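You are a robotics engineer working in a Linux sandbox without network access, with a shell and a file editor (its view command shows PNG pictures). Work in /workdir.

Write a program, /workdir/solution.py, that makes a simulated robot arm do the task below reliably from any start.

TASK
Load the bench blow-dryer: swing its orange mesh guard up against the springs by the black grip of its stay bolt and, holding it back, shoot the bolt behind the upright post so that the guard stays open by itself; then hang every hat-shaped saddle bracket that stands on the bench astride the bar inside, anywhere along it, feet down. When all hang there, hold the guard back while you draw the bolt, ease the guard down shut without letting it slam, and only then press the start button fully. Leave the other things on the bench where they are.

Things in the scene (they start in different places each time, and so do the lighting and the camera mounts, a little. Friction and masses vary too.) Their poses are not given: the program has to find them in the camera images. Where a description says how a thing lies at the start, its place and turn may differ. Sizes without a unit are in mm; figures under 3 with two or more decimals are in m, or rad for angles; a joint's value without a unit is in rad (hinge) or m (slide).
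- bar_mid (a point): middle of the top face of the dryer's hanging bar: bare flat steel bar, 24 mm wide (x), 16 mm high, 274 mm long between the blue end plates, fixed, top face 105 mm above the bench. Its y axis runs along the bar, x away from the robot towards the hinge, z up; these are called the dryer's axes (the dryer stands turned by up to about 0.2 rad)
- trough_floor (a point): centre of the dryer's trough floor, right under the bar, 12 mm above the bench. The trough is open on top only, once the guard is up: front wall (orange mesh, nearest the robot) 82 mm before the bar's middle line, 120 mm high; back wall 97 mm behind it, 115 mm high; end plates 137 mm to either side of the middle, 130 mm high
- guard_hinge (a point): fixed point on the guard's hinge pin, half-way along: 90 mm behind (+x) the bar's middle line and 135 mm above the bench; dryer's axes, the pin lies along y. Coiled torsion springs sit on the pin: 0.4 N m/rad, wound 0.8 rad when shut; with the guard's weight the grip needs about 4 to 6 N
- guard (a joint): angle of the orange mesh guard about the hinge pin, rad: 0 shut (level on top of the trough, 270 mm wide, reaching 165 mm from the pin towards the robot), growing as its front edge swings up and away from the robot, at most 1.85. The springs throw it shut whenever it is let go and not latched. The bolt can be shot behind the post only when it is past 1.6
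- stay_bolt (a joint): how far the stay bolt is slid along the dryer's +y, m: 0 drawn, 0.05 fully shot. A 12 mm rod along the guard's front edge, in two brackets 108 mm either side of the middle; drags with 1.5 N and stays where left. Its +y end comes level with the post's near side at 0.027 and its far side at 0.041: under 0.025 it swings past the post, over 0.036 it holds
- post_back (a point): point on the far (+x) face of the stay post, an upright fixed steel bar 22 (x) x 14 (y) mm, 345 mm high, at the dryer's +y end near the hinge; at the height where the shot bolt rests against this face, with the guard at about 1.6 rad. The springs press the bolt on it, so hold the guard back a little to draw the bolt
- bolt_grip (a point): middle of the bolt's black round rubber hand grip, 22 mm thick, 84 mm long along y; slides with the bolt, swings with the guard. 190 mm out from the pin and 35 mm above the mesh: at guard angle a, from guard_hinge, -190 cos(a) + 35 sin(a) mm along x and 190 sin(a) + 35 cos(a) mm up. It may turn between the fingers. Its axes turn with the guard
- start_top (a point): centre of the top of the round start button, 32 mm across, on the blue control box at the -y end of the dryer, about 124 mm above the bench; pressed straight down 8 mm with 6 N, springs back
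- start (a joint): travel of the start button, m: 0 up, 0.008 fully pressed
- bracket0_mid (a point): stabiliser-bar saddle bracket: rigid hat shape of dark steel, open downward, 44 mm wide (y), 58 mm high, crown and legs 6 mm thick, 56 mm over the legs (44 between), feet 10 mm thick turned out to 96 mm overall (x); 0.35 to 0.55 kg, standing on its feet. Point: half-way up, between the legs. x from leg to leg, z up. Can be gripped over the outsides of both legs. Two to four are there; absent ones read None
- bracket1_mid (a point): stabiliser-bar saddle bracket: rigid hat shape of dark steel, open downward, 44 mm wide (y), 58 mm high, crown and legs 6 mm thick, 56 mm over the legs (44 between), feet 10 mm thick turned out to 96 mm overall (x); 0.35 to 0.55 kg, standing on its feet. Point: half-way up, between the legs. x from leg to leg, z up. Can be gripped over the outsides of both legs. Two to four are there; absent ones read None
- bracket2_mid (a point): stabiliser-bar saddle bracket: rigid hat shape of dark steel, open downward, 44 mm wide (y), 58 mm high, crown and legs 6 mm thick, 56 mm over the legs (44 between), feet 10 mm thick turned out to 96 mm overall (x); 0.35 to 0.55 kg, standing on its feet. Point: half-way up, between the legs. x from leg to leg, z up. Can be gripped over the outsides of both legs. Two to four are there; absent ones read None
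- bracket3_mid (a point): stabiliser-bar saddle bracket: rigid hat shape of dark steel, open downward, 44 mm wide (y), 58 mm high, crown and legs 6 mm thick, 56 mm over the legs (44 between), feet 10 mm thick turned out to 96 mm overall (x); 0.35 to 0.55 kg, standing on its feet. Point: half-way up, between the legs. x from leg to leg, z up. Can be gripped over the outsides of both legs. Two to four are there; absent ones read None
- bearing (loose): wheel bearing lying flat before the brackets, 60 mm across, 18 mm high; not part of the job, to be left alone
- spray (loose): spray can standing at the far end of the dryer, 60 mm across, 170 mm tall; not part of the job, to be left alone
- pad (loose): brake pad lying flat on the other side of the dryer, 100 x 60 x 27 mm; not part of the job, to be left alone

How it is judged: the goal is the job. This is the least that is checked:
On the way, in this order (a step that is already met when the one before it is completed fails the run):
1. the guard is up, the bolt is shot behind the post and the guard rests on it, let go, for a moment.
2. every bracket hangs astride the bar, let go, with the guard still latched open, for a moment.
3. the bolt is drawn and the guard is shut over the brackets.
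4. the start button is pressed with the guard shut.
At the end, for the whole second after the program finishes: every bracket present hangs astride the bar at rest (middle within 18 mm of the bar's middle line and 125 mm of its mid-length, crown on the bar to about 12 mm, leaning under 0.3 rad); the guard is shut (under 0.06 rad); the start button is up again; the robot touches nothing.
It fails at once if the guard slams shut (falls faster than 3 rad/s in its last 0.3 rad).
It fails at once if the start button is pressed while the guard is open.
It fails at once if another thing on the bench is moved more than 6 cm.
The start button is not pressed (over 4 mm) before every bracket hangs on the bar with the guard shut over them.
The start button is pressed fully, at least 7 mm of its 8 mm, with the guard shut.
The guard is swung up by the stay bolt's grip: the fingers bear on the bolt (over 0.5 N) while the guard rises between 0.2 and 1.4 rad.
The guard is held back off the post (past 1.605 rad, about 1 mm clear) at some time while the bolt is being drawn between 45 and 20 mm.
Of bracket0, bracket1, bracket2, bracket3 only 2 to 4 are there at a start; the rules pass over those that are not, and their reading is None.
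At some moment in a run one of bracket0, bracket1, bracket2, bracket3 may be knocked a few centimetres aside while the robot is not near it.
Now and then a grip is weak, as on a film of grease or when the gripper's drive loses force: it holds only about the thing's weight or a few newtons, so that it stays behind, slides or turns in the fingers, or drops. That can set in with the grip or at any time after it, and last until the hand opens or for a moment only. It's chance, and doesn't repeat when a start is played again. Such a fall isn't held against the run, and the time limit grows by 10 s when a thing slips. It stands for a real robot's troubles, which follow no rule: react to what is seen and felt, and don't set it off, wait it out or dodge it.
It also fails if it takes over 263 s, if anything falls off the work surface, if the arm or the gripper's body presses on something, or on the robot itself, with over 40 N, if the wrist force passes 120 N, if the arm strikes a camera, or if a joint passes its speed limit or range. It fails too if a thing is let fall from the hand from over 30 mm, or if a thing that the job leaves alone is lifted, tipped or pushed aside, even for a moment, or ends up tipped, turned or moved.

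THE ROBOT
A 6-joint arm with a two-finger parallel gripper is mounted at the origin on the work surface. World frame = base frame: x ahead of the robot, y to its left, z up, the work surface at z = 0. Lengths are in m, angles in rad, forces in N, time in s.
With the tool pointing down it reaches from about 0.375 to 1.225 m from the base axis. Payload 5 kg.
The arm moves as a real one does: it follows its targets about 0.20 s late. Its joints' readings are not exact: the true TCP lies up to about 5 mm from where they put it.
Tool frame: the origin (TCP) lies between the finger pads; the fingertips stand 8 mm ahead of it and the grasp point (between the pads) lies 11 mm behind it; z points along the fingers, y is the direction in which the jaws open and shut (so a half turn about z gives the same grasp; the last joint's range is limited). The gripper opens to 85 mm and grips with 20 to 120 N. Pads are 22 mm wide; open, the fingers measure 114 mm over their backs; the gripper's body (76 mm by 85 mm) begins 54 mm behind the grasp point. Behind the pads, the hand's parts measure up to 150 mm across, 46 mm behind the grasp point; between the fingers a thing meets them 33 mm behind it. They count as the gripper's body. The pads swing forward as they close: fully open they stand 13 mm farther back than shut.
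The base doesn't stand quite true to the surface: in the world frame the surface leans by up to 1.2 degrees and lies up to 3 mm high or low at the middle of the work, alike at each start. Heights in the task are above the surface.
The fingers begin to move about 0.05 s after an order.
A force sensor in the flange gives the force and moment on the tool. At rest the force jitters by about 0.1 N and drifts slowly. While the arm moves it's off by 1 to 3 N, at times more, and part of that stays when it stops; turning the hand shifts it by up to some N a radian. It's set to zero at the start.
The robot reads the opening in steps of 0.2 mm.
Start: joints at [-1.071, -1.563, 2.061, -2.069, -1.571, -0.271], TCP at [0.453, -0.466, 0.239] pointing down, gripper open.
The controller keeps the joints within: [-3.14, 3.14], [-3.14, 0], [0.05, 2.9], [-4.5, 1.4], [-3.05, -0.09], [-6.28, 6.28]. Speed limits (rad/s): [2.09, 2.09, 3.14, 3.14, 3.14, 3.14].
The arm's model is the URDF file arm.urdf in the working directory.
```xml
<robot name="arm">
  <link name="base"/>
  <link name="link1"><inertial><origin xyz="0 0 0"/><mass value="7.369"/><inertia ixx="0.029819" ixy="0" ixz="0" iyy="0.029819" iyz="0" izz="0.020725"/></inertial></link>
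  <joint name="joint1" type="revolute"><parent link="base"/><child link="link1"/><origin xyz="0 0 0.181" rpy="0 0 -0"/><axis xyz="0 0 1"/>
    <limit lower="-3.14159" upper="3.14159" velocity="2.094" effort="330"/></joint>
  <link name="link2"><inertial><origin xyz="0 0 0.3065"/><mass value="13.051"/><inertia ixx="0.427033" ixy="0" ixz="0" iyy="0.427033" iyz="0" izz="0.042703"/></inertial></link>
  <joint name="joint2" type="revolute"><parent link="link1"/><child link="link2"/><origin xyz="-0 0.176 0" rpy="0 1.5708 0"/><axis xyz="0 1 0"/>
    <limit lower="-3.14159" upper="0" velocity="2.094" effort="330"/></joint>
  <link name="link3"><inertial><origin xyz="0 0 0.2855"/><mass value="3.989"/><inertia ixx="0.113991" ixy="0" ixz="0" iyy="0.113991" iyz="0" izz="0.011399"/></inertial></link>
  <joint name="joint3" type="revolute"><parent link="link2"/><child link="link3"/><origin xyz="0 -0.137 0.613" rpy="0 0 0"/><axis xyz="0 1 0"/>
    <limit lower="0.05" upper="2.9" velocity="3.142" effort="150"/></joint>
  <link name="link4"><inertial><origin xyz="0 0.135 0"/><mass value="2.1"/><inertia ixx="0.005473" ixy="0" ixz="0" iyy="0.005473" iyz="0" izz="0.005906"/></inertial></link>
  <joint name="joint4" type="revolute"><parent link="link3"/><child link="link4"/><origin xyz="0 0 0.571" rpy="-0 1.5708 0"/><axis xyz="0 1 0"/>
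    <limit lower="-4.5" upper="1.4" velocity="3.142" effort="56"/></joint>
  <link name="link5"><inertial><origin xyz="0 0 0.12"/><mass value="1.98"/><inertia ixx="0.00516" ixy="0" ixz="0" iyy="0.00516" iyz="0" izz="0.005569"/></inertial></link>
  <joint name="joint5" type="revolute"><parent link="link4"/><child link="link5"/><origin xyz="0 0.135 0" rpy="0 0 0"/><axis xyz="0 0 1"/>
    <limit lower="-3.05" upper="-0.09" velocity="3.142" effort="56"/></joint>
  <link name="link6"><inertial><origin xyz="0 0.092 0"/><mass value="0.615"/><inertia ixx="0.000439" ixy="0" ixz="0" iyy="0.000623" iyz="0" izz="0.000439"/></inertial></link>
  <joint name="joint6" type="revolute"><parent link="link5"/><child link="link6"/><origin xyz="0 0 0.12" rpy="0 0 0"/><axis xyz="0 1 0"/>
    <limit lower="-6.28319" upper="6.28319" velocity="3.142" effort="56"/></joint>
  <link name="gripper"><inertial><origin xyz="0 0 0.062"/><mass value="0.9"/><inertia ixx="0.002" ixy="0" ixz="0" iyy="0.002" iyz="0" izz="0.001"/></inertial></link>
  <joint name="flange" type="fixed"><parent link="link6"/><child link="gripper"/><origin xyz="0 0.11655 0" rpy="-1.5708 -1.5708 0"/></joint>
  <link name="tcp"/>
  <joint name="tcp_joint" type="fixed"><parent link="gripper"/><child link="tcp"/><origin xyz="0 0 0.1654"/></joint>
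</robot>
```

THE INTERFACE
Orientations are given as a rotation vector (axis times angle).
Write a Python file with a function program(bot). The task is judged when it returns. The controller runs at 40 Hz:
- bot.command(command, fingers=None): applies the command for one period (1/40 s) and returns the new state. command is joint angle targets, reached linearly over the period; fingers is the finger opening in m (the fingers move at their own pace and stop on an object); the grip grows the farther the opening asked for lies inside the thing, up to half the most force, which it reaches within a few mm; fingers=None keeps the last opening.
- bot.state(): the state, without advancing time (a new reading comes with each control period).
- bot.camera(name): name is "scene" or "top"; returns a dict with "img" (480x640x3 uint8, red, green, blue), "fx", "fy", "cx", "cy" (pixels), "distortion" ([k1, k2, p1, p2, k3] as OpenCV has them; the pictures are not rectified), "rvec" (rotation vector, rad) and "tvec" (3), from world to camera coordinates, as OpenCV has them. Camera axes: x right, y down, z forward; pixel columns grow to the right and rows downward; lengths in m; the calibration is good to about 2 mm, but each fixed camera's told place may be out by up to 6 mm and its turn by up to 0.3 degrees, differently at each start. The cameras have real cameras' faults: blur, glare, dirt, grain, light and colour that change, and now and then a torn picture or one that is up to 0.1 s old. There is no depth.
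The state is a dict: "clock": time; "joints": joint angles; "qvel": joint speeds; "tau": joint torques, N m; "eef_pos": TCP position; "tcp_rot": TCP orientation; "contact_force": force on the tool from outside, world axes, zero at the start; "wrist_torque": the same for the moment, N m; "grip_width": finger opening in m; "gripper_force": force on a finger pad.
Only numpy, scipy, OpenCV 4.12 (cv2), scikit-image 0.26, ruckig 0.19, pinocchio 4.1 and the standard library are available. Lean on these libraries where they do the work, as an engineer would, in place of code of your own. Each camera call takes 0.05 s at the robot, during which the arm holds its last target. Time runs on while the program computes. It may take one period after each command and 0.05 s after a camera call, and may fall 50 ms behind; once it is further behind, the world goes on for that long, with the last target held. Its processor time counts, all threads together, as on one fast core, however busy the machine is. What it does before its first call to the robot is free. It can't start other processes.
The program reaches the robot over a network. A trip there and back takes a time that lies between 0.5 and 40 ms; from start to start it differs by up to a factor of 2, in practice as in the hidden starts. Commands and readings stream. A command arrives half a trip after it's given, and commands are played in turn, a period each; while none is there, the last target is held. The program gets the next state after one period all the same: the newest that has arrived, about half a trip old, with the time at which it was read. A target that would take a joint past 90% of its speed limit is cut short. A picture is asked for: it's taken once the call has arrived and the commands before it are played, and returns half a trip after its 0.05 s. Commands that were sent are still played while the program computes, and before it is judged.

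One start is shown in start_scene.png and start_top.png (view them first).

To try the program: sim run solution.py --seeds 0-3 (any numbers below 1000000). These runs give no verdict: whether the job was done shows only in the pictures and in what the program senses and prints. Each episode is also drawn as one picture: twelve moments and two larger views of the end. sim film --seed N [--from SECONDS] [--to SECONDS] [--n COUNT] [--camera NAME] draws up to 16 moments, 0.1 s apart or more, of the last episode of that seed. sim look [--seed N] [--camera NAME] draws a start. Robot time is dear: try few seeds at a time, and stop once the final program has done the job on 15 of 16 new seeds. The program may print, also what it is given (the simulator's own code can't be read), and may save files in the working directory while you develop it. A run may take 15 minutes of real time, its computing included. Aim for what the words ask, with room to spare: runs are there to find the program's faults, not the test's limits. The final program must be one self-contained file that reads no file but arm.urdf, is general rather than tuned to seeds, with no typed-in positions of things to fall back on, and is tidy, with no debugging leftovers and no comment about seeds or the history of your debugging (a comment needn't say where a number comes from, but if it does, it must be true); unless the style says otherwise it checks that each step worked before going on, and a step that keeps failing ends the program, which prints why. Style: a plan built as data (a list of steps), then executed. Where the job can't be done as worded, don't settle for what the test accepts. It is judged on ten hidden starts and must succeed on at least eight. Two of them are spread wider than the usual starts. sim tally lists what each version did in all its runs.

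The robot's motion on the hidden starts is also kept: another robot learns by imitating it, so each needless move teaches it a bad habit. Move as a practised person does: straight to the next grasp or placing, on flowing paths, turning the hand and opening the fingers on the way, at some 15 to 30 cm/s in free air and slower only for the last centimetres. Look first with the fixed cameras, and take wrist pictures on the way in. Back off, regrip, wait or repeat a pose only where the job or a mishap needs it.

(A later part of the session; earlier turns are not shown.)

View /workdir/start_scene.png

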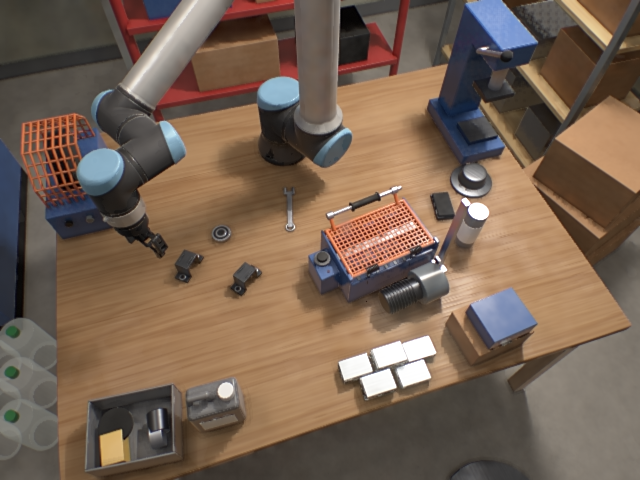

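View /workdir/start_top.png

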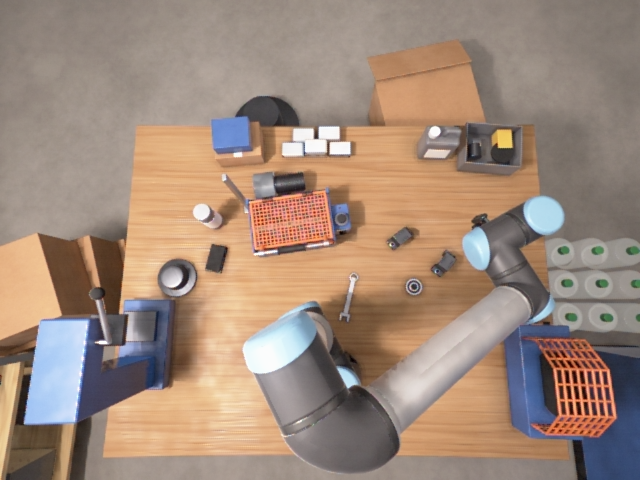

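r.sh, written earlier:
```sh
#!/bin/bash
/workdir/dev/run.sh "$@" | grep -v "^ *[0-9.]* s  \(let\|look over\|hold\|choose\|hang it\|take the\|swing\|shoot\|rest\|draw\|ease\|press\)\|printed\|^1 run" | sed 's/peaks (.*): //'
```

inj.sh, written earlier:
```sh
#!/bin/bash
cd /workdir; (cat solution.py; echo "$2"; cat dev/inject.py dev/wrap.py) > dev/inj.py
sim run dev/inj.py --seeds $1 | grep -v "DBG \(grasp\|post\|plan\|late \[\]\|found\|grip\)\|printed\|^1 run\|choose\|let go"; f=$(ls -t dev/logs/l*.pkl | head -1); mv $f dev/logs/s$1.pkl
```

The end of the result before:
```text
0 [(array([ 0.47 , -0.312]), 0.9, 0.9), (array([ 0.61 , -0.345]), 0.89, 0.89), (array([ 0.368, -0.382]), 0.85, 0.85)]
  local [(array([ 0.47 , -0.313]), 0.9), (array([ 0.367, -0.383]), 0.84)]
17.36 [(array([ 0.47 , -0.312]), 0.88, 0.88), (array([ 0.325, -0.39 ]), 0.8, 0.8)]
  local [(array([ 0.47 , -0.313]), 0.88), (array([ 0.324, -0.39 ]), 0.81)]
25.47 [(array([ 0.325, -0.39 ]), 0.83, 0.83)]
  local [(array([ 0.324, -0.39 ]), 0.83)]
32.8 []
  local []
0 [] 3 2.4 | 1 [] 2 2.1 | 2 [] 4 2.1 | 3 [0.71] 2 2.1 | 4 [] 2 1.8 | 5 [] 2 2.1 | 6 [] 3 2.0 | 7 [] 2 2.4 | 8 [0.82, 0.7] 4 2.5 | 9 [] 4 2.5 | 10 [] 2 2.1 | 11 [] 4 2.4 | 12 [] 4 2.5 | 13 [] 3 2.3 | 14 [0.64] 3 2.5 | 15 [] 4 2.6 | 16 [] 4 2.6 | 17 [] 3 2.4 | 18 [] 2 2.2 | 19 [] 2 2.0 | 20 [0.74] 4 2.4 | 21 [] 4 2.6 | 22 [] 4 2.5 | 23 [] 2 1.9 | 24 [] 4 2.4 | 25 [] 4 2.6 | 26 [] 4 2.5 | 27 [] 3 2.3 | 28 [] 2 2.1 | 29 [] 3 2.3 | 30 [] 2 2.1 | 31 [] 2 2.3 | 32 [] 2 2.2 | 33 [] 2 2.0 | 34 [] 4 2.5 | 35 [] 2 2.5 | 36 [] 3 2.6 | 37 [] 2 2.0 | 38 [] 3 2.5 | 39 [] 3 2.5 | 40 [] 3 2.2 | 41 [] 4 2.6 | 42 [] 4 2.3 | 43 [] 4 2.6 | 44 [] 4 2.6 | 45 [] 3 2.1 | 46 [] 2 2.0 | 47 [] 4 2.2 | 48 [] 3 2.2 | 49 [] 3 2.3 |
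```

```bash
cd /workdir; dev/r.sh 203; cat dev/inj.sh; ls dev; cat dev/inj*.py | head -80
```

```text
seed 203: ran (46.43 s, 0.54 s of it while the program computed)
  {'wrist_N': 35.47, 'joint_speed': 0.54}
      9.0 s  pick up a bracket
             a bracket has moved by 0.043 m
     17.4 s  pick up a bracket
     25.5 s  pick up a bracket
    done
seed 203 drawn, picture: /workdir/pics/film_98_203.png
#!/bin/bash
cd /workdir; (cat solution.py; echo "$2"; cat dev/inject.py dev/wrap.py) > dev/inj.py
sim run dev/inj.py --seeds $1 | grep -v "DBG \(grasp\|post\|plan\|late \[\]\|found\|grip\)\|printed\|^1 run\|choose\|let go"; f=$(ls -t dev/logs/l*.pkl | head -1); mv $f dev/logs/s$1.pkl
a1.py
a2.py
a3.py
a4.py
all.pkl
before203.py
cap.py
data
det.py
ease.py
enda.png
endb.png
glare.py
inj.py
inj.sh
inject.py
lib.py
logged.py
logs
m.png
m_scene.png
m_top.png
mean_scene.png
mean_top.png
mont.py
offline.py
plot.py
poses.pkl
r.sh
run.sh
side.py
sw.py
t203.py
t203b.py
touch.npy
touch.py
turn.py
v1.py
vision.py
wide.py
wrap.py
z.png
zoom.py
"""Load the bench blow-dryer: latch the guard open, hang the brackets, shut the guard, press start.

The dryer and the brackets are found by matching drawn models to both cameras' pictures. Touching the
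bolt and the post then corrects the cameras' error across the bar. The job itself is the list of steps
in PLAN. Lengths are in m, except in box() and disc(), which take mm.
"""
import itertools
import time
from collections import Counter, deque
from dataclasses import dataclass
from typing import Callable, NamedTuple

import cv2
import numpy as np
import pinocchio as pin
from scipy.ndimage import uniform_filter1d

cv2.setNumThreads(1)


class Failed(Exception):
    """The job cannot go on; the message says why."""


# ---------------------------------------------------------------- geometry

@dataclass
class Place:
    """Where a thing stands on the bench."""
    x: float
    y: float
    yaw: float

    @property
    def xy(self):
        return np.array([self.x, self.y])

    @property
    def axes(self):
        return pin.rpy.rpyToMatrix(0.0, 0.0, float(self.yaw))

    def world(self, local):
        return np.asarray(local) @ self.axes.T + (self.x, self.y, 0)

    def local(self, world):
        return (np.asarray(world) - (self.x, self.y, 0)) @ self.axes


def box(xs, ys, zs):
    return np.array(list(itertools.product(xs, ys, zs))) / 1000


def disc(x, y, z, radius):
    t = np.linspace(0, 2 * np.pi, 12, endpoint=False)
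    return np.c_[x + radius * np.cos(t), y + radius * np.sin(t), np.full(12, z)] / 1000


# The dryer, in its own axes, with the origin on the bench under the middle of the bar.
HINGE = np.array([0.090, 0.0, 0.135])
GRIP_Y = 0.012                      # middle of the grip at the start, give or take 8 mm
BOLT_TRAVEL = 0.050
ON_POST, HELD_BACK = 1.60, 1.68     # guard angles
BUTTON = np.array([-0.012, -0.175, 0.124])
BUTTON_TRAVEL = 0.008
SEAT_RISE = 0.053                   # a hanging bracket is this much higher than a standing one
SLOTS = (0.095, 0.032, -0.032, -0.095)
ROD_WIDTH, BRACKET_WIDTH = 0.022, 0.056

CONTROL_BOX = box((-40, 45), (-205, -145), (0, 108))
OPEN_DRYER = [
    box((-86, -82), (-145, 145), (0, 120)), box((97, 101), (-145, 145), (0, 115)),      # front and back walls
    box((-86, 101), (-147, -137), (0, 130)), box((-86, 101), (137, 147), (0, 130)),     # end plates
    CONTROL_BOX, box((-35, 11), (-198, -152), (0, 124)),                                # button
    box((101, 210), (-65, 125), (0, 120)), box((102, 125), (159, 173), (0, 345)),       # blower, post
    box((84, 100), (-147, 147), (128, 150)), box((84, 100), (-135, 135), (150, 304)),   # hinge, guard
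    box((95, 139), (-118, -98), (295, 333)), box((119, 142), (-118, 185), (313, 336)),  # bolt
]
HAT = [box((-48, -22), (-22, 22), (0, 10)), box((22, 48), (-22, 22), (0, 10)),
       box((-28, -22), (-22, 22), (0, 58)), box((22, 28), (-22, 22), (0, 58)),
       box((-28, 28), (-22, 22), (52, 58))]
```

```bash
cd /workdir; cat dev/inject.py; cat dev/side.py | head -50; (cat solution.py; echo "still_there=lambda *a: True") > dev/blind.py; sim run dev/blind.py --seeds 203
```

```text

_tick=Arm.tick; _Jinit=Job.__init__; J={}; ST={'n':0,'active':None}
def _ji(self,bot): _Jinit(self,bot); J['j']=self
Job.__init__=_ji
def _t(self,pose=None):
    job=J['j'];keep=self.opening
    if job.dryer is not None:
        x,y,z=job.dryer.local(self.point)
        carrying=keep<.056 and keep>.04 and self.state['gripper_force']>20
        if FAULTS and not ST['active']:
            f=FAULTS[0]
            if (f=='bench' and carrying and z>.13 and y<-.25 or f=='bar' and carrying and y>-.06 and z>.19 or f=='descent' and carrying and y>-.12 and z<.17
                or f=='weak' and carrying and z<.05 or f=='slide' and carrying and z>.15 or f=='bolt' and keep==ROD_CLAMP and z>.3 and x>.14 or f=='knock'):
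                ST['active']=FAULTS.pop(0);ST['n']=0;print('   INJECT',f)
        a=ST['active']
        if a: ST['n']+=1
        if a in('bench','bar','descent'):
            if ST['n']<6:
                self.bot.force_fingers=.057
            else: ST['active']=None
        if a=='slide':
            if ST['n']<3: self.bot.force_fingers=.0565
            else: ST['active']=None
        if a=='weak':
            if keep<.056: self.bot.force_fingers=.0558
            else: ST['active']=None
        if a=='bolt':
            if keep==ROD_CLAMP: self.bot.force_fingers=.0245
            else: ST['active']=None
    _tick(self,pose);self.bot.force_fingers=None
Arm.tick=_t
_p=program
def program(bot):
    class B:
        force_fingers=None
        state=staticmethod(bot.state);camera=staticmethod(bot.camera)
        def command(s,q,fingers=None): return bot.command(q,fingers=s.force_fingers or fingers)
    _p(B())
    job=J['j'];FAULTS.clear();a=job.arm
    if job.guard>1:
        a.release(.074);a.wait(.3);a.move([Via(at_height(a.pose,.22),.2,.03),Via(job.pose((-.01,-.33,.24)))],bump=99);a.wait(.5)
        v=job.look(3)[1];o=v.plan(job.dryer.xy,(.15,.2),.1,.0006);cv2.imwrite('/workdir/dev/end%s.png'%TAG,o[...,::-1].astype(np.uint8))
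import sys,pickle,glob,os;sys.path.insert(0,'.')
import numpy as np,cv2,solution as S
P=pickle.load(open(sys.argv[1],'rb'))
V=[S.View([p[2] for p in P[:6] if p[1]==c]) for c in S.CAMERAS];D,sh=S.find_dryer(V)
V=[S.View([p[2] for p in P[-4:] if p[1]==c]) for c in S.CAMERAS]
for v,s in zip(V,sh):v.eye[:2]+=s
SIDE=[np.c_[p[:,0],p[:,2]-.029,p[:,1]+.022] for p in S.HAT]
O=S.Outlines(V,(.55,-.25),(.3,.3))
for xy in S.Task(O.spots()).result():
    a=S.Task(O.search(SIDE,xy,.03,np.arange(40)*np.pi/20)).result();b=S.Task(O.search(S.HAT,xy,.03,np.arange(20)*np.pi/20)).result()
    if a.score>.55:print(xy.round(3),a.place.xy.round(3),round(a.place.yaw,2),round(a.score,2),round(b.score,2))
cv2.imwrite('dev/z.png',cv2.resize(np.hstack([V[0].plan((.55,-.25),(.3,.3),.03,.0025)[...,::-1],np.dstack([O.maps[0]*255]*3),np.dstack([O.maps[1]*255]*3)]).astype(np.uint8),None,fx=2.5,fy=2.5))
seed 203: ran (67.02 s, 2.62 s of it while the program computed)
  peaks (forces smoothed over 0.04 s; joint_speed as a share of its limit): {'wrist_N': 35.53, 'joint_speed': 0.54}
  printed:
      0.0 s  look over the bench
      0.0 s  take the grip
      4.5 s  swing the guard up
      6.9 s  shoot the bolt
      8.0 s  rest the bolt on the post
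      8.9 s  let go of the grip
      9.0 s  choose the first bracket
      9.0 s  pick up a bracket
     13.3 s  hang it on the bar
     17.3 s  choose the next bracket
     17.3 s  pick up a bracket
     21.2 s  hang it on the bar
             the bracket slipped out of the fingers
     22.4 s  look for the bracket again
     23.5 s  look with the arm aside
     26.5 s  pick up a bracket
     31.9 s  hang it on the bar
     35.4 s  choose the next bracket
     35.4 s  pick up a bracket
             the fingers did not close on a bracket's legs
     39.5 s  look for the bracket again
     41.0 s  look with the arm aside
     44.3 s  pick up a bracket
     50.0 s  hang it on the bar
     53.9 s  choose the next bracket
     53.9 s  take the grip
     57.1 s  hold the guard back
     57.4 s  draw the bolt
     58.4 s  ease the guard shut
     61.5 s  let go of the grip
     61.5 s  press start
    done
seed 203 drawn, picture: /workdir/pics/film_99_203.png
1 run
```

```bash
cd /workdir; cat > dev/t_turn.py <<'E'
import sys,pickle;sys.path.insert(0,'.')
import numpy as np, solution as S
class Bot:
    def __init__(s,seed): s.d=pickle.load(open(f'dev/data/s{seed}.pkl','rb'));s.i=0
    def state(s): return s.d['state']
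    def camera(s,n): s.i+=1;return s.d[n][s.i%4]
for seed in range(8):
    job=S.Job(Bot(seed));S.survey(job);f=job.search.result();v=job.first_views[0]
    job.brackets=[S.Bracket(s.place,v,s.score) for s in f];job.free_slots=list(S.SLOTS)
    try: r,vias=S.plan_turn(job,job.brackets[0]);print(seed,np.round(r[-1].pose,2),np.round(vias[-1].pose,2))
    except S.Failed as e: print(seed,e)
E
python dev/t_turn.py; dev/inj.sh 2 "TAG='a';FAULTS=['bench']"
```

```text
0 [ 0.69 -0.15  0.03 -3.93  0.   -0.6 ] [ 0.5  -0.34  0.03 -2.36  0.    0.97]
1 [ 0.44 -0.3   0.03 -2.05 -0.    0.6 ] [ 0.54 -0.26  0.03 -3.62  0.   -0.97]
2 [ 0.5  -0.38  0.03 -1.21 -0.    0.6 ] [ 0.54 -0.26  0.03 -0.42  0.   -0.97]
3 [ 0.7  -0.17  0.03 -2.98 -0.   -0.2 ] [ 0.56 -0.21  0.02 -2.98  0.   -0.2 ]
4 [ 0.56 -0.07  0.03 -1.83 -0.    0.45] [ 0.48 -0.06  0.03 -3.41  0.   -1.12]
5 [ 0.66 -0.17  0.03 -2.46 -0.    0.45] [ 0.58 -0.17  0.03 -4.03  0.   -1.12]
6 [ 0.7  -0.12  0.03 -3.72  0.   -0.6 ] [ 0.52 -0.15  0.03 -6.86  0.    0.97]
7 [ 0.7  -0.03  0.03 -1.98 -0.   -0.6 ] [ 0.47 -0.38  0.02 -1.98  0.   -0.6 ]
seed 2: ran (62.39 s, 1.23 s of it while the program computed)
  peaks (forces smoothed over 0.04 s; joint_speed as a share of its limit): {'wrist_N': 34.47, 'joint_speed': 0.64}
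      0.0 s  look over the bench
      0.0 s  take the grip
      5.0 s  swing the guard up
      7.4 s  shoot the bolt
      8.8 s  rest the bolt on the post
      9.9 s  pick up a bracket
     14.0 s  hang it on the bar
       INJECT bench
             the bracket slipped out of the fingers
     15.4 s  look for the bracket again
     16.5 s  pick up a bracket
     20.9 s  hang it on the bar
     24.5 s  pick up a bracket
     28.6 s  hang it on the bar
     32.6 s  pick up a bracket
     37.0 s  hang it on the bar
     41.1 s  pick up a bracket
     45.3 s  hang it on the bar
     49.3 s  take the grip
     52.5 s  hold the guard back
     52.8 s  draw the bolt
     53.9 s  ease the guard shut
     56.9 s  press start
    done
seed 2 drawn, picture: /workdir/pics/film_100_2.png
```

```bash
cd /workdir; md5sum solution.py; cat > dev/f.sh <<'E'
#!/bin/bash
cd /workdir; sim run solution.py --seeds $1 | tee -a dev/final.txt | grep -v "^ *[0-9.]* s  \(let\|look over\|hold\|choose\|hang it\|take the\|swing\|shoot\|rest\|draw\|ease\|press\)\|printed" | sed 's/peaks (.*): //'
E
chmod +x dev/f.sh; rm -f dev/final.txt; dev/f.sh 300-303
```

```text
8aa6e42a4f2434e25c62cb228898c844  solution.py
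seed 300: ran (37.16 s, 0.38 s of it while the program computed)
  {'wrist_N': 34.8, 'joint_speed': 0.42}
      8.8 s  pick up a bracket
     16.4 s  pick up a bracket
    done
seed 301: ran (59.15 s, 1.23 s of it while the program computed)
  {'wrist_N': 33.05, 'joint_speed': 0.61}
      9.0 s  pick up a bracket
     17.3 s  pick up a bracket
             the grip is weak
     21.4 s  set it down and grip it anew
             the bracket slipped out of the fingers
     21.7 s  look for the bracket again
     23.0 s  pick up a bracket
     29.3 s  pick up a bracket
     37.9 s  pick up a bracket
    done
seed 302: ran (36.41 s, 0.43 s of it while the program computed)
  {'wrist_N': 34.75, 'joint_speed': 0.38}
      8.9 s  pick up a bracket
     16.0 s  pick up a bracket
    done
seed 303: ran (54.01 s, 0.45 s of it while the program computed)
  {'wrist_N': 36.97, 'joint_speed': 0.54}
      9.4 s  pick up a bracket
     17.5 s  pick up a bracket
     25.5 s  pick up a bracket
     32.6 s  pick up a bracket
    done
seed 300 drawn, picture: /workdir/pics/film_104_300.png
seed 301 drawn, picture: /workdir/pics/film_104_301.png
seed 302 drawn, picture: /workdir/pics/film_104_302.png
seed 303 drawn, picture: /workdir/pics/film_104_303.png
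4 run
```

```bash
cd /workdir; dev/f.sh 304-307
```

View /workdir/pics/film_104_301.png

```text
seed 304: ran (52.65 s, 0.5 s of it while the program computed)
  {'wrist_N': 33.15, 'joint_speed': 0.43}
      8.6 s  pick up a bracket
     16.7 s  pick up a bracket
     24.9 s  pick up a bracket
     32.5 s  pick up a bracket
    done
seed 305: ran (53.18 s, 0.67 s of it while the program computed)
  {'wrist_N': 36.68, 'joint_speed': 0.58}
      9.2 s  pick up a bracket
     16.6 s  pick up a bracket
             a bracket has moved by 0.056 m
     24.3 s  pick up a bracket
     31.6 s  pick up a bracket
    done
seed 306: ran (52.55 s, 0.45 s of it while the program computed)
  {'wrist_N': 38.24, 'joint_speed': 0.54}
      9.0 s  pick up a bracket
     17.1 s  pick up a bracket
     24.4 s  pick up a bracket
     32.1 s  pick up a bracket
    done
seed 307: ran (43.8 s, 0.46 s of it while the program computed)
  {'wrist_N': 33.12, 'joint_speed': 0.39}
      8.9 s  pick up a bracket
     16.3 s  pick up a bracket
     23.1 s  pick up a bracket
    done
seed 304 drawn, picture: /workdir/pics/film_108_304.png
seed 305 drawn, picture: /workdir/pics/film_108_305.png
seed 306 drawn, picture: /workdir/pics/film_108_306.png
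seed 307 drawn, picture: /workdir/pics/film_108_307.png
4 run
```

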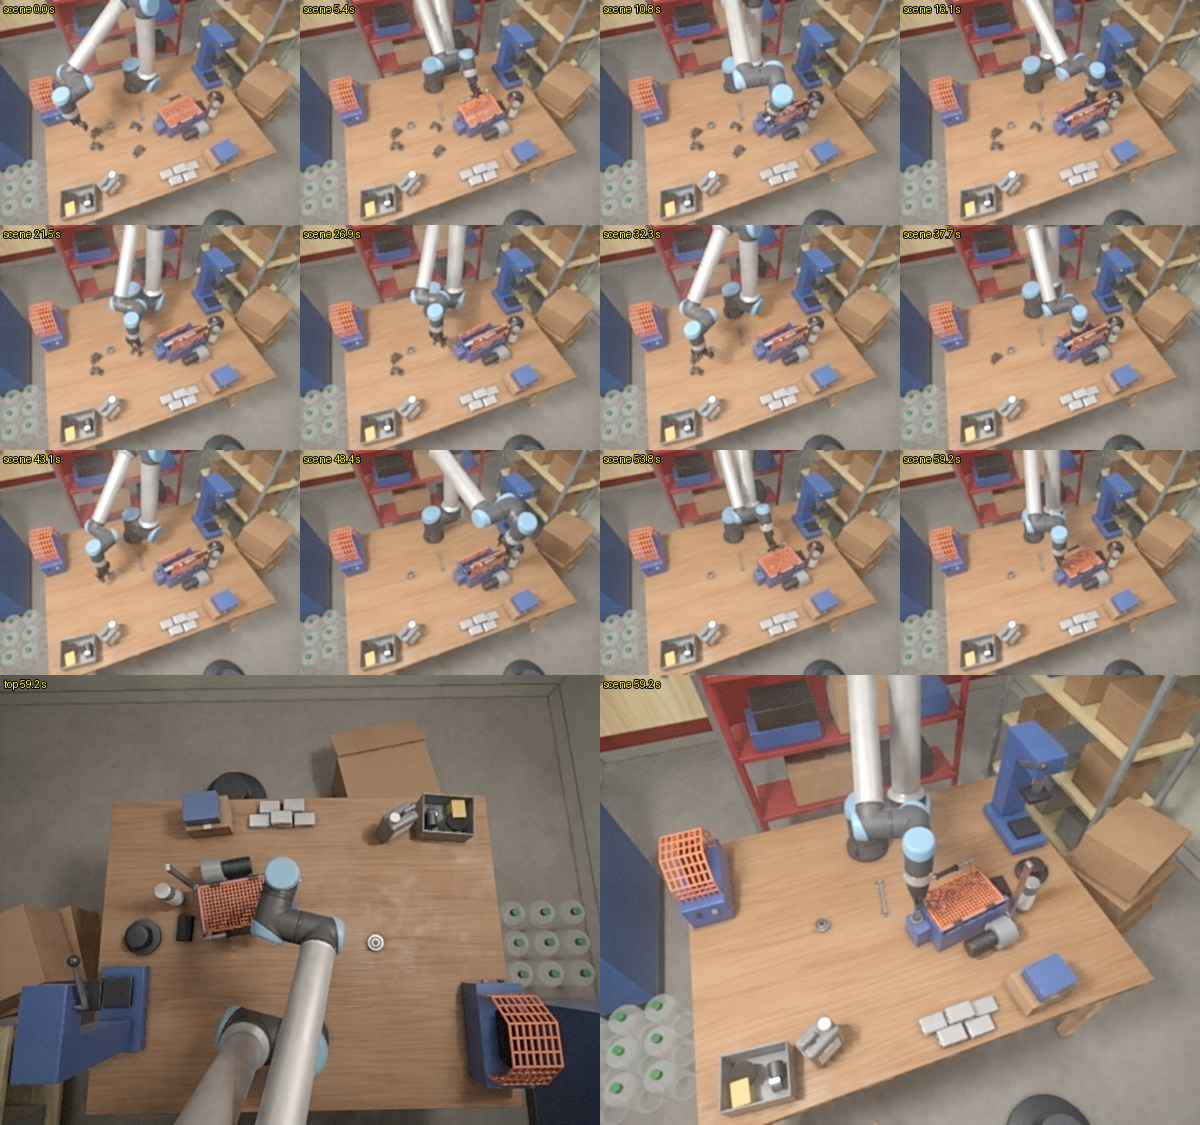

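```bash
cd /workdir; dev/f.sh 308-311
```

```bash
cd /workdir; dev/f.sh 312-315
```

```text
seed 308: ran (52.78 s, 0.57 s of it while the program computed)
  {'wrist_N': 32.67, 'joint_speed': 0.53}
      9.2 s  pick up a bracket
     16.8 s  pick up a bracket
     24.2 s  pick up a bracket
     31.5 s  pick up a bracket
    done
seed 309: ran (36.34 s, 0.44 s of it while the program computed)
  {'wrist_N': 61.64, 'joint_speed': 0.37}
      8.9 s  pick up a bracket
     16.0 s  pick up a bracket
    done
seed 310: ran (36.38 s, 0.45 s of it while the program computed)
  {'wrist_N': 35.07, 'joint_speed': 0.52}
      9.0 s  pick up a bracket
     16.3 s  pick up a bracket
    done
seed 311: ran (41.88 s, 1.13 s of it while the program computed)
  {'wrist_N': 40.5, 'joint_speed': 0.46}
      8.8 s  pick up a bracket
     16.1 s  pick up a bracket
             the grip is weak
     20.4 s  set it down and grip it anew
             the bracket slipped out of the fingers
     20.7 s  look for the bracket again
     22.0 s  pick up a bracket
    done
seed 308 drawn, picture: /workdir/pics/film_112_308.png
seed 309 drawn, picture: /workdir/pics/film_112_309.png
seed 310 drawn, picture: /workdir/pics/film_112_310.png
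seed 311 drawn, picture: /workdir/pics/film_112_311.png
4 run
```

```text
seed 312: ran (53.93 s, 0.68 s of it while the program computed)
  {'wrist_N': 69.0, 'joint_speed': 0.64}
      9.7 s  pick up a bracket
     17.1 s  pick up a bracket
             a bracket has moved by 0.041 m
     25.0 s  pick up a bracket
     33.0 s  pick up a bracket
    done
seed 313: ran (47.64 s, 1.31 s of it while the program computed)
  {'wrist_N': 43.76, 'joint_speed': 0.38}
      8.7 s  pick up a bracket
     16.0 s  pick up a bracket
             the grip is weak
     20.0 s  set it down and grip it anew
             the bracket slipped out of the fingers
     20.3 s  look for the bracket again
     21.6 s  pick up a bracket
     27.9 s  pick up a bracket
    done
seed 314: ran (38.43 s, 0.47 s of it while the program computed)
  {'wrist_N': 38.2, 'joint_speed': 0.63}
      9.0 s  pick up a bracket
     17.3 s  pick up a bracket
    done
seed 315: ran (54.99 s, 0.49 s of it while the program computed)
  {'wrist_N': 36.45, 'joint_speed': 0.62}
      9.6 s  pick up a bracket
     17.0 s  pick up a bracket
     25.8 s  pick up a bracket
     33.4 s  pick up a bracket
    done
seed 312 drawn, picture: /workdir/pics/film_116_312.png
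seed 313 drawn, picture: /workdir/pics/film_116_313.png
seed 314 drawn, picture: /workdir/pics/film_116_314.png
seed 315 drawn, picture: /workdir/pics/film_116_315.png
4 run
```

```bash
cd /workdir; python - <<'E'
import cv2,glob,numpy as np
T=[]
for s in range(300,316):
    im=cv2.imread(sorted(glob.glob(f'pics/film_*_{s}.png'))[-1])
    t=im[675+130:675+400,600+70:600+500].copy(); cv2.putText(t,str(s),(5,20),0,.7,(0,0,255),2);T.append(t)
cv2.imwrite('dev/m.png',np.vstack([np.hstack(T[i:i+4]) for i in range(0,16,4)]))
E
dev/r.sh 312 309; python - <<'E'
import pickle,numpy as np
for s in (312,309):
    log=[];f=open(f'/workdir/dev/logs/s{s}.pkl','rb')
    try:
        while 1: log.append(pickle.load(f))
    except EOFError: pass
    F=np.array([np.linalg.norm(r['contact_force']) for r in log]);i=F.argmax();print(s)
    for r in log[i-14:i+14:2]: print(round(r['clock'],2),np.round(r['eef_pos'],4),np.round(r['contact_force'],1),round(r['grip_width'],4),r['f'],round(r['gripper_force'],1))
E
grep -A28 "seed 312: ran" dev/final.txt
```

View /workdir/dev/m.png

```text
seed 312: ran (54.27 s, 0.65 s of it while the program computed)
  {'wrist_N': 69.0, 'joint_speed': 0.64}
      9.7 s  pick up a bracket
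     17.2 s  pick up a bracket
             a bracket has moved by 0.041 m
     25.1 s  pick up a bracket
     33.3 s  pick up a bracket
    done
seed 312 drawn, picture: /workdir/pics/film_117_312.png
seed 309: ran (36.39 s, 0.49 s of it while the program computed)
  {'wrist_N': 61.62, 'joint_speed': 0.37}
      9.0 s  pick up a bracket
     16.0 s  pick up a bracket
    done
seed 309 drawn, picture: /workdir/pics/film_118_309.png
312
4.38 [0.3908 0.2033 0.1562] [-0.1  1.2 -0.4] 0.0599 0.0195 0.0
4.43 [0.3914 0.2032 0.1552] [ 0.2  1.4 -0.2] 0.0599 0.0195 0.0
4.48 [0.3917 0.2031 0.1546] [-0.2  1.5 -0.7] 0.0564 0.0195 0.0
4.53 [0.392  0.2031 0.1543] [ 0.2  1.5 -1.1] 0.0493 0.0195 0.0
4.58 [0.3921 0.2031 0.1541] [ 0.2  1.3 -0.3] 0.0418 0.0195 0.4
4.63 [0.3937 0.203  0.1557] [28.  -5.9 18.4] 0.0345 0.0195 16.7
4.68 [0.3957 0.203  0.1578] [ 54.1 -11.3  19.5] 0.0271 0.0195 28.4
4.73 [0.3976 0.203  0.1599] [ 75.6 -14.8  11.4] 0.0208 0.0245 34.4
4.78 [0.398  0.203  0.1601] [ 63.7 -12.9  13.7] 0.0203 0.0245 41.6
4.83 [0.3976 0.203  0.1595] [38.9 -5.5 10.6] 0.0236 0.0245 21.1
4.88 [0.3974 0.203  0.1588] [31.7 -5.1 23.4] 0.0245 0.0245 20.3
4.93 [0.3981 0.2029 0.1585] [ 6.6 -2.  37. ] 0.0245 0.0245 12.6
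4.98 [0.3991 0.2027 0.1577] [ 8.   0.9 21.8] 0.0245 0.0245 9.8
5.03 [0.4002 0.2023 0.1567] [ 2.6  2.2 12.5] 0.0245 0.0245 4.7
309
3.72 [0.4828 0.0337 0.1569] [ 1.4  2.9 -2.3] 0.0599 0.06 0.0
3.77 [0.4835 0.0338 0.1556] [ 1.2  2.5 -1.6] 0.0599 0.0195 0.0
3.82 [0.484  0.0339 0.1549] [ 1.1  2.7 -1.6] 0.0585 0.0195 0.0
3.87 [0.4842 0.0339 0.1544] [ 1.1  2.6 -1.6] 0.0517 0.0195 0.0
3.92 [0.4844 0.034  0.1542] [ 0.6  2.8 -1.3] 0.0444 0.0195 0.0
3.97 [0.4845 0.034  0.154 ] [ 0.9  2.7 -1.3] 0.0368 0.0195 0.0
4.02 [0.4841 0.034  0.1534] [-53.8  -2.1  11.1] 0.0295 0.0195 19.8
4.07 [0.4824 0.0344 0.1513] [-75.7  -2.8   6.7] 0.0224 0.0195 30.9
4.12 [0.4814 0.0349 0.1502] [-54.9  -1.4   3. ] 0.0205 0.0195 47.0
4.17 [0.4815 0.0349 0.1502] [-57.1  -1.6   3.5] 0.0205 0.0245 47.0
4.22 [0.4815 0.0349 0.1502] [-30.6   1.1  -1.6] 0.0219 0.0245 12.8
4.27 [0.4824 0.0346 0.1514] [-22.6   3.2  -2.6] 0.0245 0.0245 10.9
4.32 [0.4821 0.0345 0.1521] [-6.6  4.2 -5.8] 0.0245 0.0245 4.4
4.37 [0.4814 0.0342 0.1531] [ 0.9  3.1 -6.3] 0.0245 0.0245 1.7
seed 312: ran (53.93 s, 0.68 s of it while the program computed)
  peaks (forces smoothed over 0.04 s; joint_speed as a share of its limit): {'wrist_N': 69.0, 'joint_speed': 0.64}
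  printed:
      0.0 s  look over the bench
      0.0 s  take the grip
      4.7 s  swing the guard up
      7.2 s  shoot the bolt
      8.7 s  rest the bolt on the post
      9.7 s  let go of the grip
      9.7 s  choose the first bracket
      9.7 s  pick up a bracket
     13.6 s  hang it on the bar
     17.1 s  choose the next bracket
     17.1 s  pick up a bracket
     21.3 s  hang it on the bar
     25.0 s  choose the next bracket
             a bracket has moved by 0.041 m
     25.0 s  pick up a bracket
     29.6 s  hang it on the bar
     33.0 s  choose the next bracket
     33.0 s  pick up a bracket
     37.0 s  hang it on the bar
     40.8 s  choose the next bracket
     40.8 s  take the grip
     44.0 s  hold the guard back
     44.3 s  draw the bolt
     45.4 s  ease the guard shut
     48.4 s  let go of the grip
     48.4 s  press start
```

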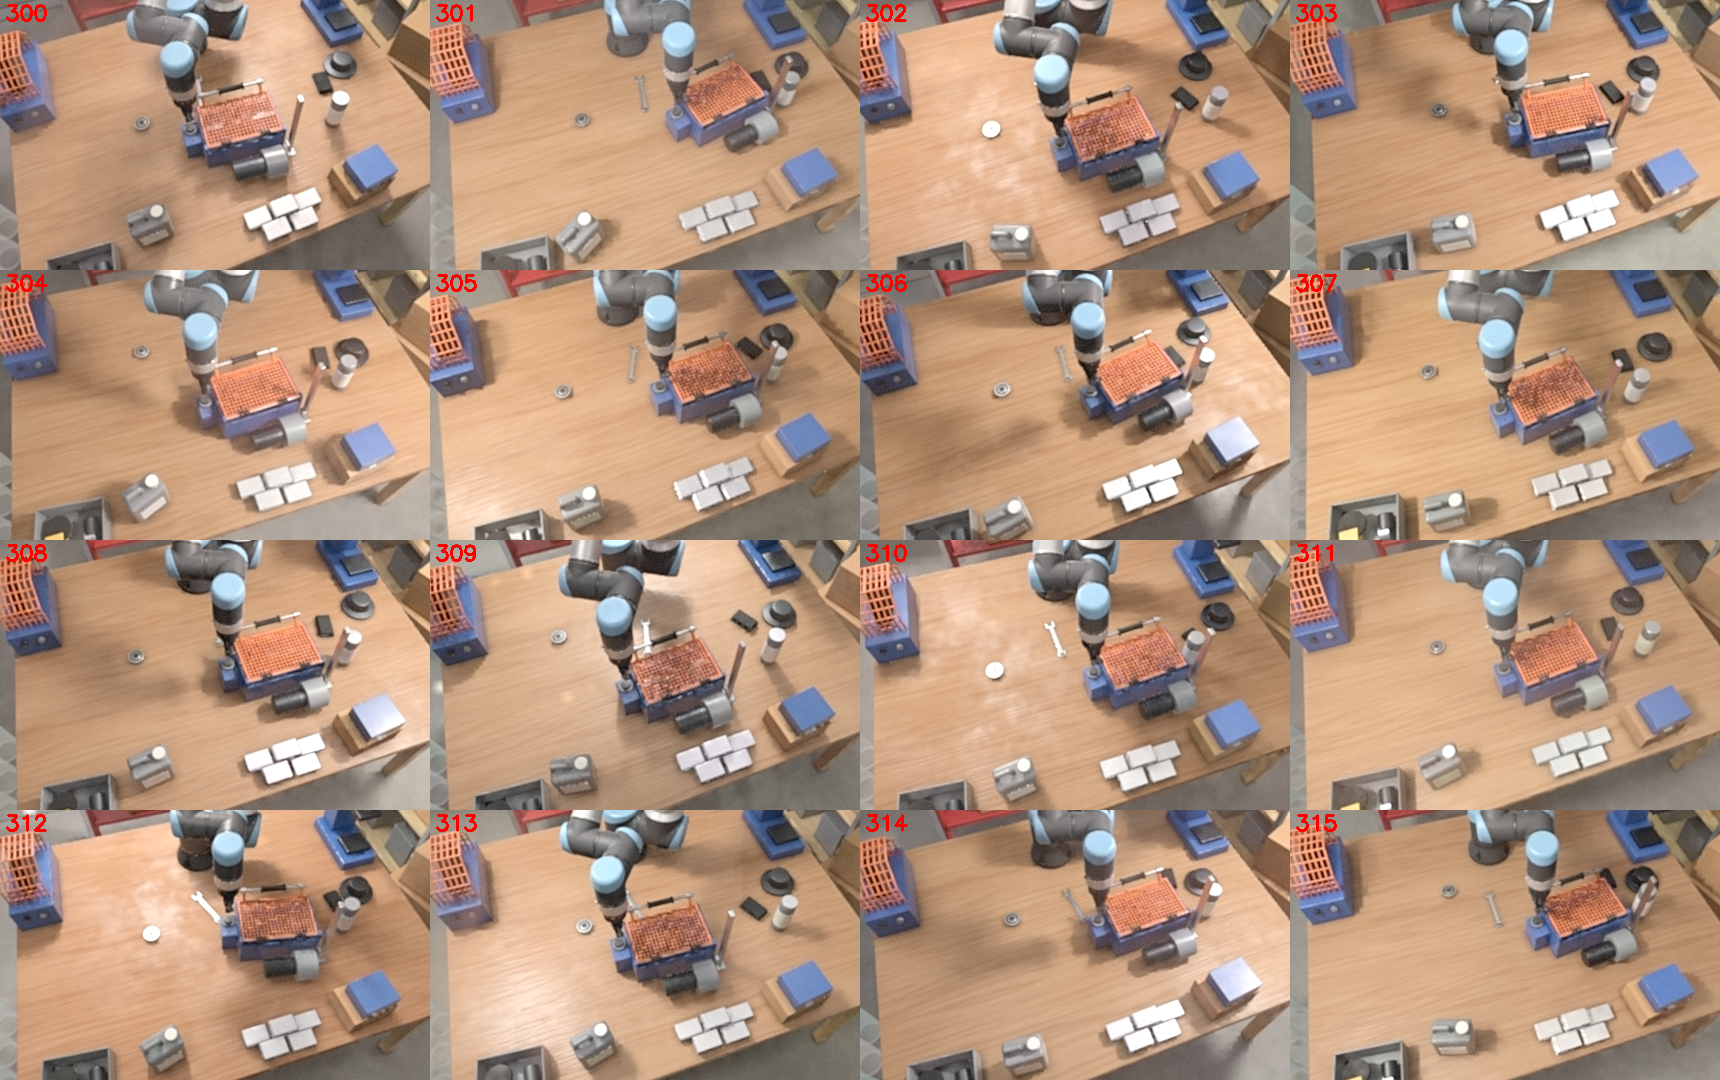

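```bash
cd /workdir; md5sum solution.py; grep -niE "seed|dbg|debug|todo|pickle|open\(|imwrite" solution.py; awk 'length>120' solution.py; python -m pyflakes solution.py 2>&1 | head; sim tally | tail -15; grep -c "^    done" dev/final.txt; grep -o "ran ([0-9.]* s" dev/final.txt | sort | sed -n '1p;$p'
```

```text
8aa6e42a4f2434e25c62cb228898c844  solution.py
607:    def wait_until_open(self):
809:    arm.wait_until_open()
826:    job.arm.wait_until_open()
930:    arm.wait_until_open()
1107:    arm.wait_until_open()
1188:        arm.wait_until_open()
1192:    arm.wait_until_open()
1202:    arm.wait_until_open()
1222:    arm.wait_until_open()
versions 1-18: 82 runs
version 19, dev/inj.py: 1 runs, on seeds 105; peak wrist force 80 N, highest fall 46 mm, largest shift of a thing to be left alone 0 mm
version 20, dev/inj.py: 1 runs, on seeds 100; peak wrist force 34 N, highest fall 85 mm, largest shift of a thing to be left alone 0 mm
version 21, dev/inj.py: 1 runs, on seeds 105; peak wrist force 35 N, highest fall 79 mm, largest shift of a thing to be left alone 0 mm
version 22, dev/inj.py: 1 runs, on seeds 104; peak wrist force 31 N, highest fall 31 mm, largest shift of a thing to be left alone 0 mm
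version 23, dev/inj.py: 1 runs, on seeds 105; peak wrist force 44 N, highest fall 73 mm, largest shift of a thing to be left alone 0 mm
version 24, dev/inj.py: 1 runs, on seeds 104; peak wrist force 31 N, highest fall 38 mm, largest shift of a thing to be left alone 0 mm
version 25, solution.py: 8 runs, on seeds 200-207; peak wrist force 42 N, highest fall 0 mm, largest shift of a thing to be left alone 0 mm
version 26, dev/logged.py: 1 runs, on seeds 203; peak wrist force 36 N, highest fall 0 mm, largest shift of a thing to be left alone 0 mm
version 27, dev/logged.py: 3 runs, on seeds 203,309,312; peak wrist force 69 N, highest fall 0 mm, largest shift of a thing to be left alone 0 mm
version 28, dev/blind.py: 1 runs, on seeds 203; peak wrist force 36 N, highest fall 43 mm, largest shift of a thing to be left alone 0 mm
version 29, dev/inj.py: 1 runs, on seeds 2; peak wrist force 34 N, highest fall 74 mm, largest shift of a thing to be left alone 0 mm
version 30, solution.py as it stands: 16 runs, on seeds 300-315; peak wrist force 69 N, highest fall 0 mm, largest shift of a thing to be left alone 0 mm
16
ran (36.34 s
ran (59.15 s
```

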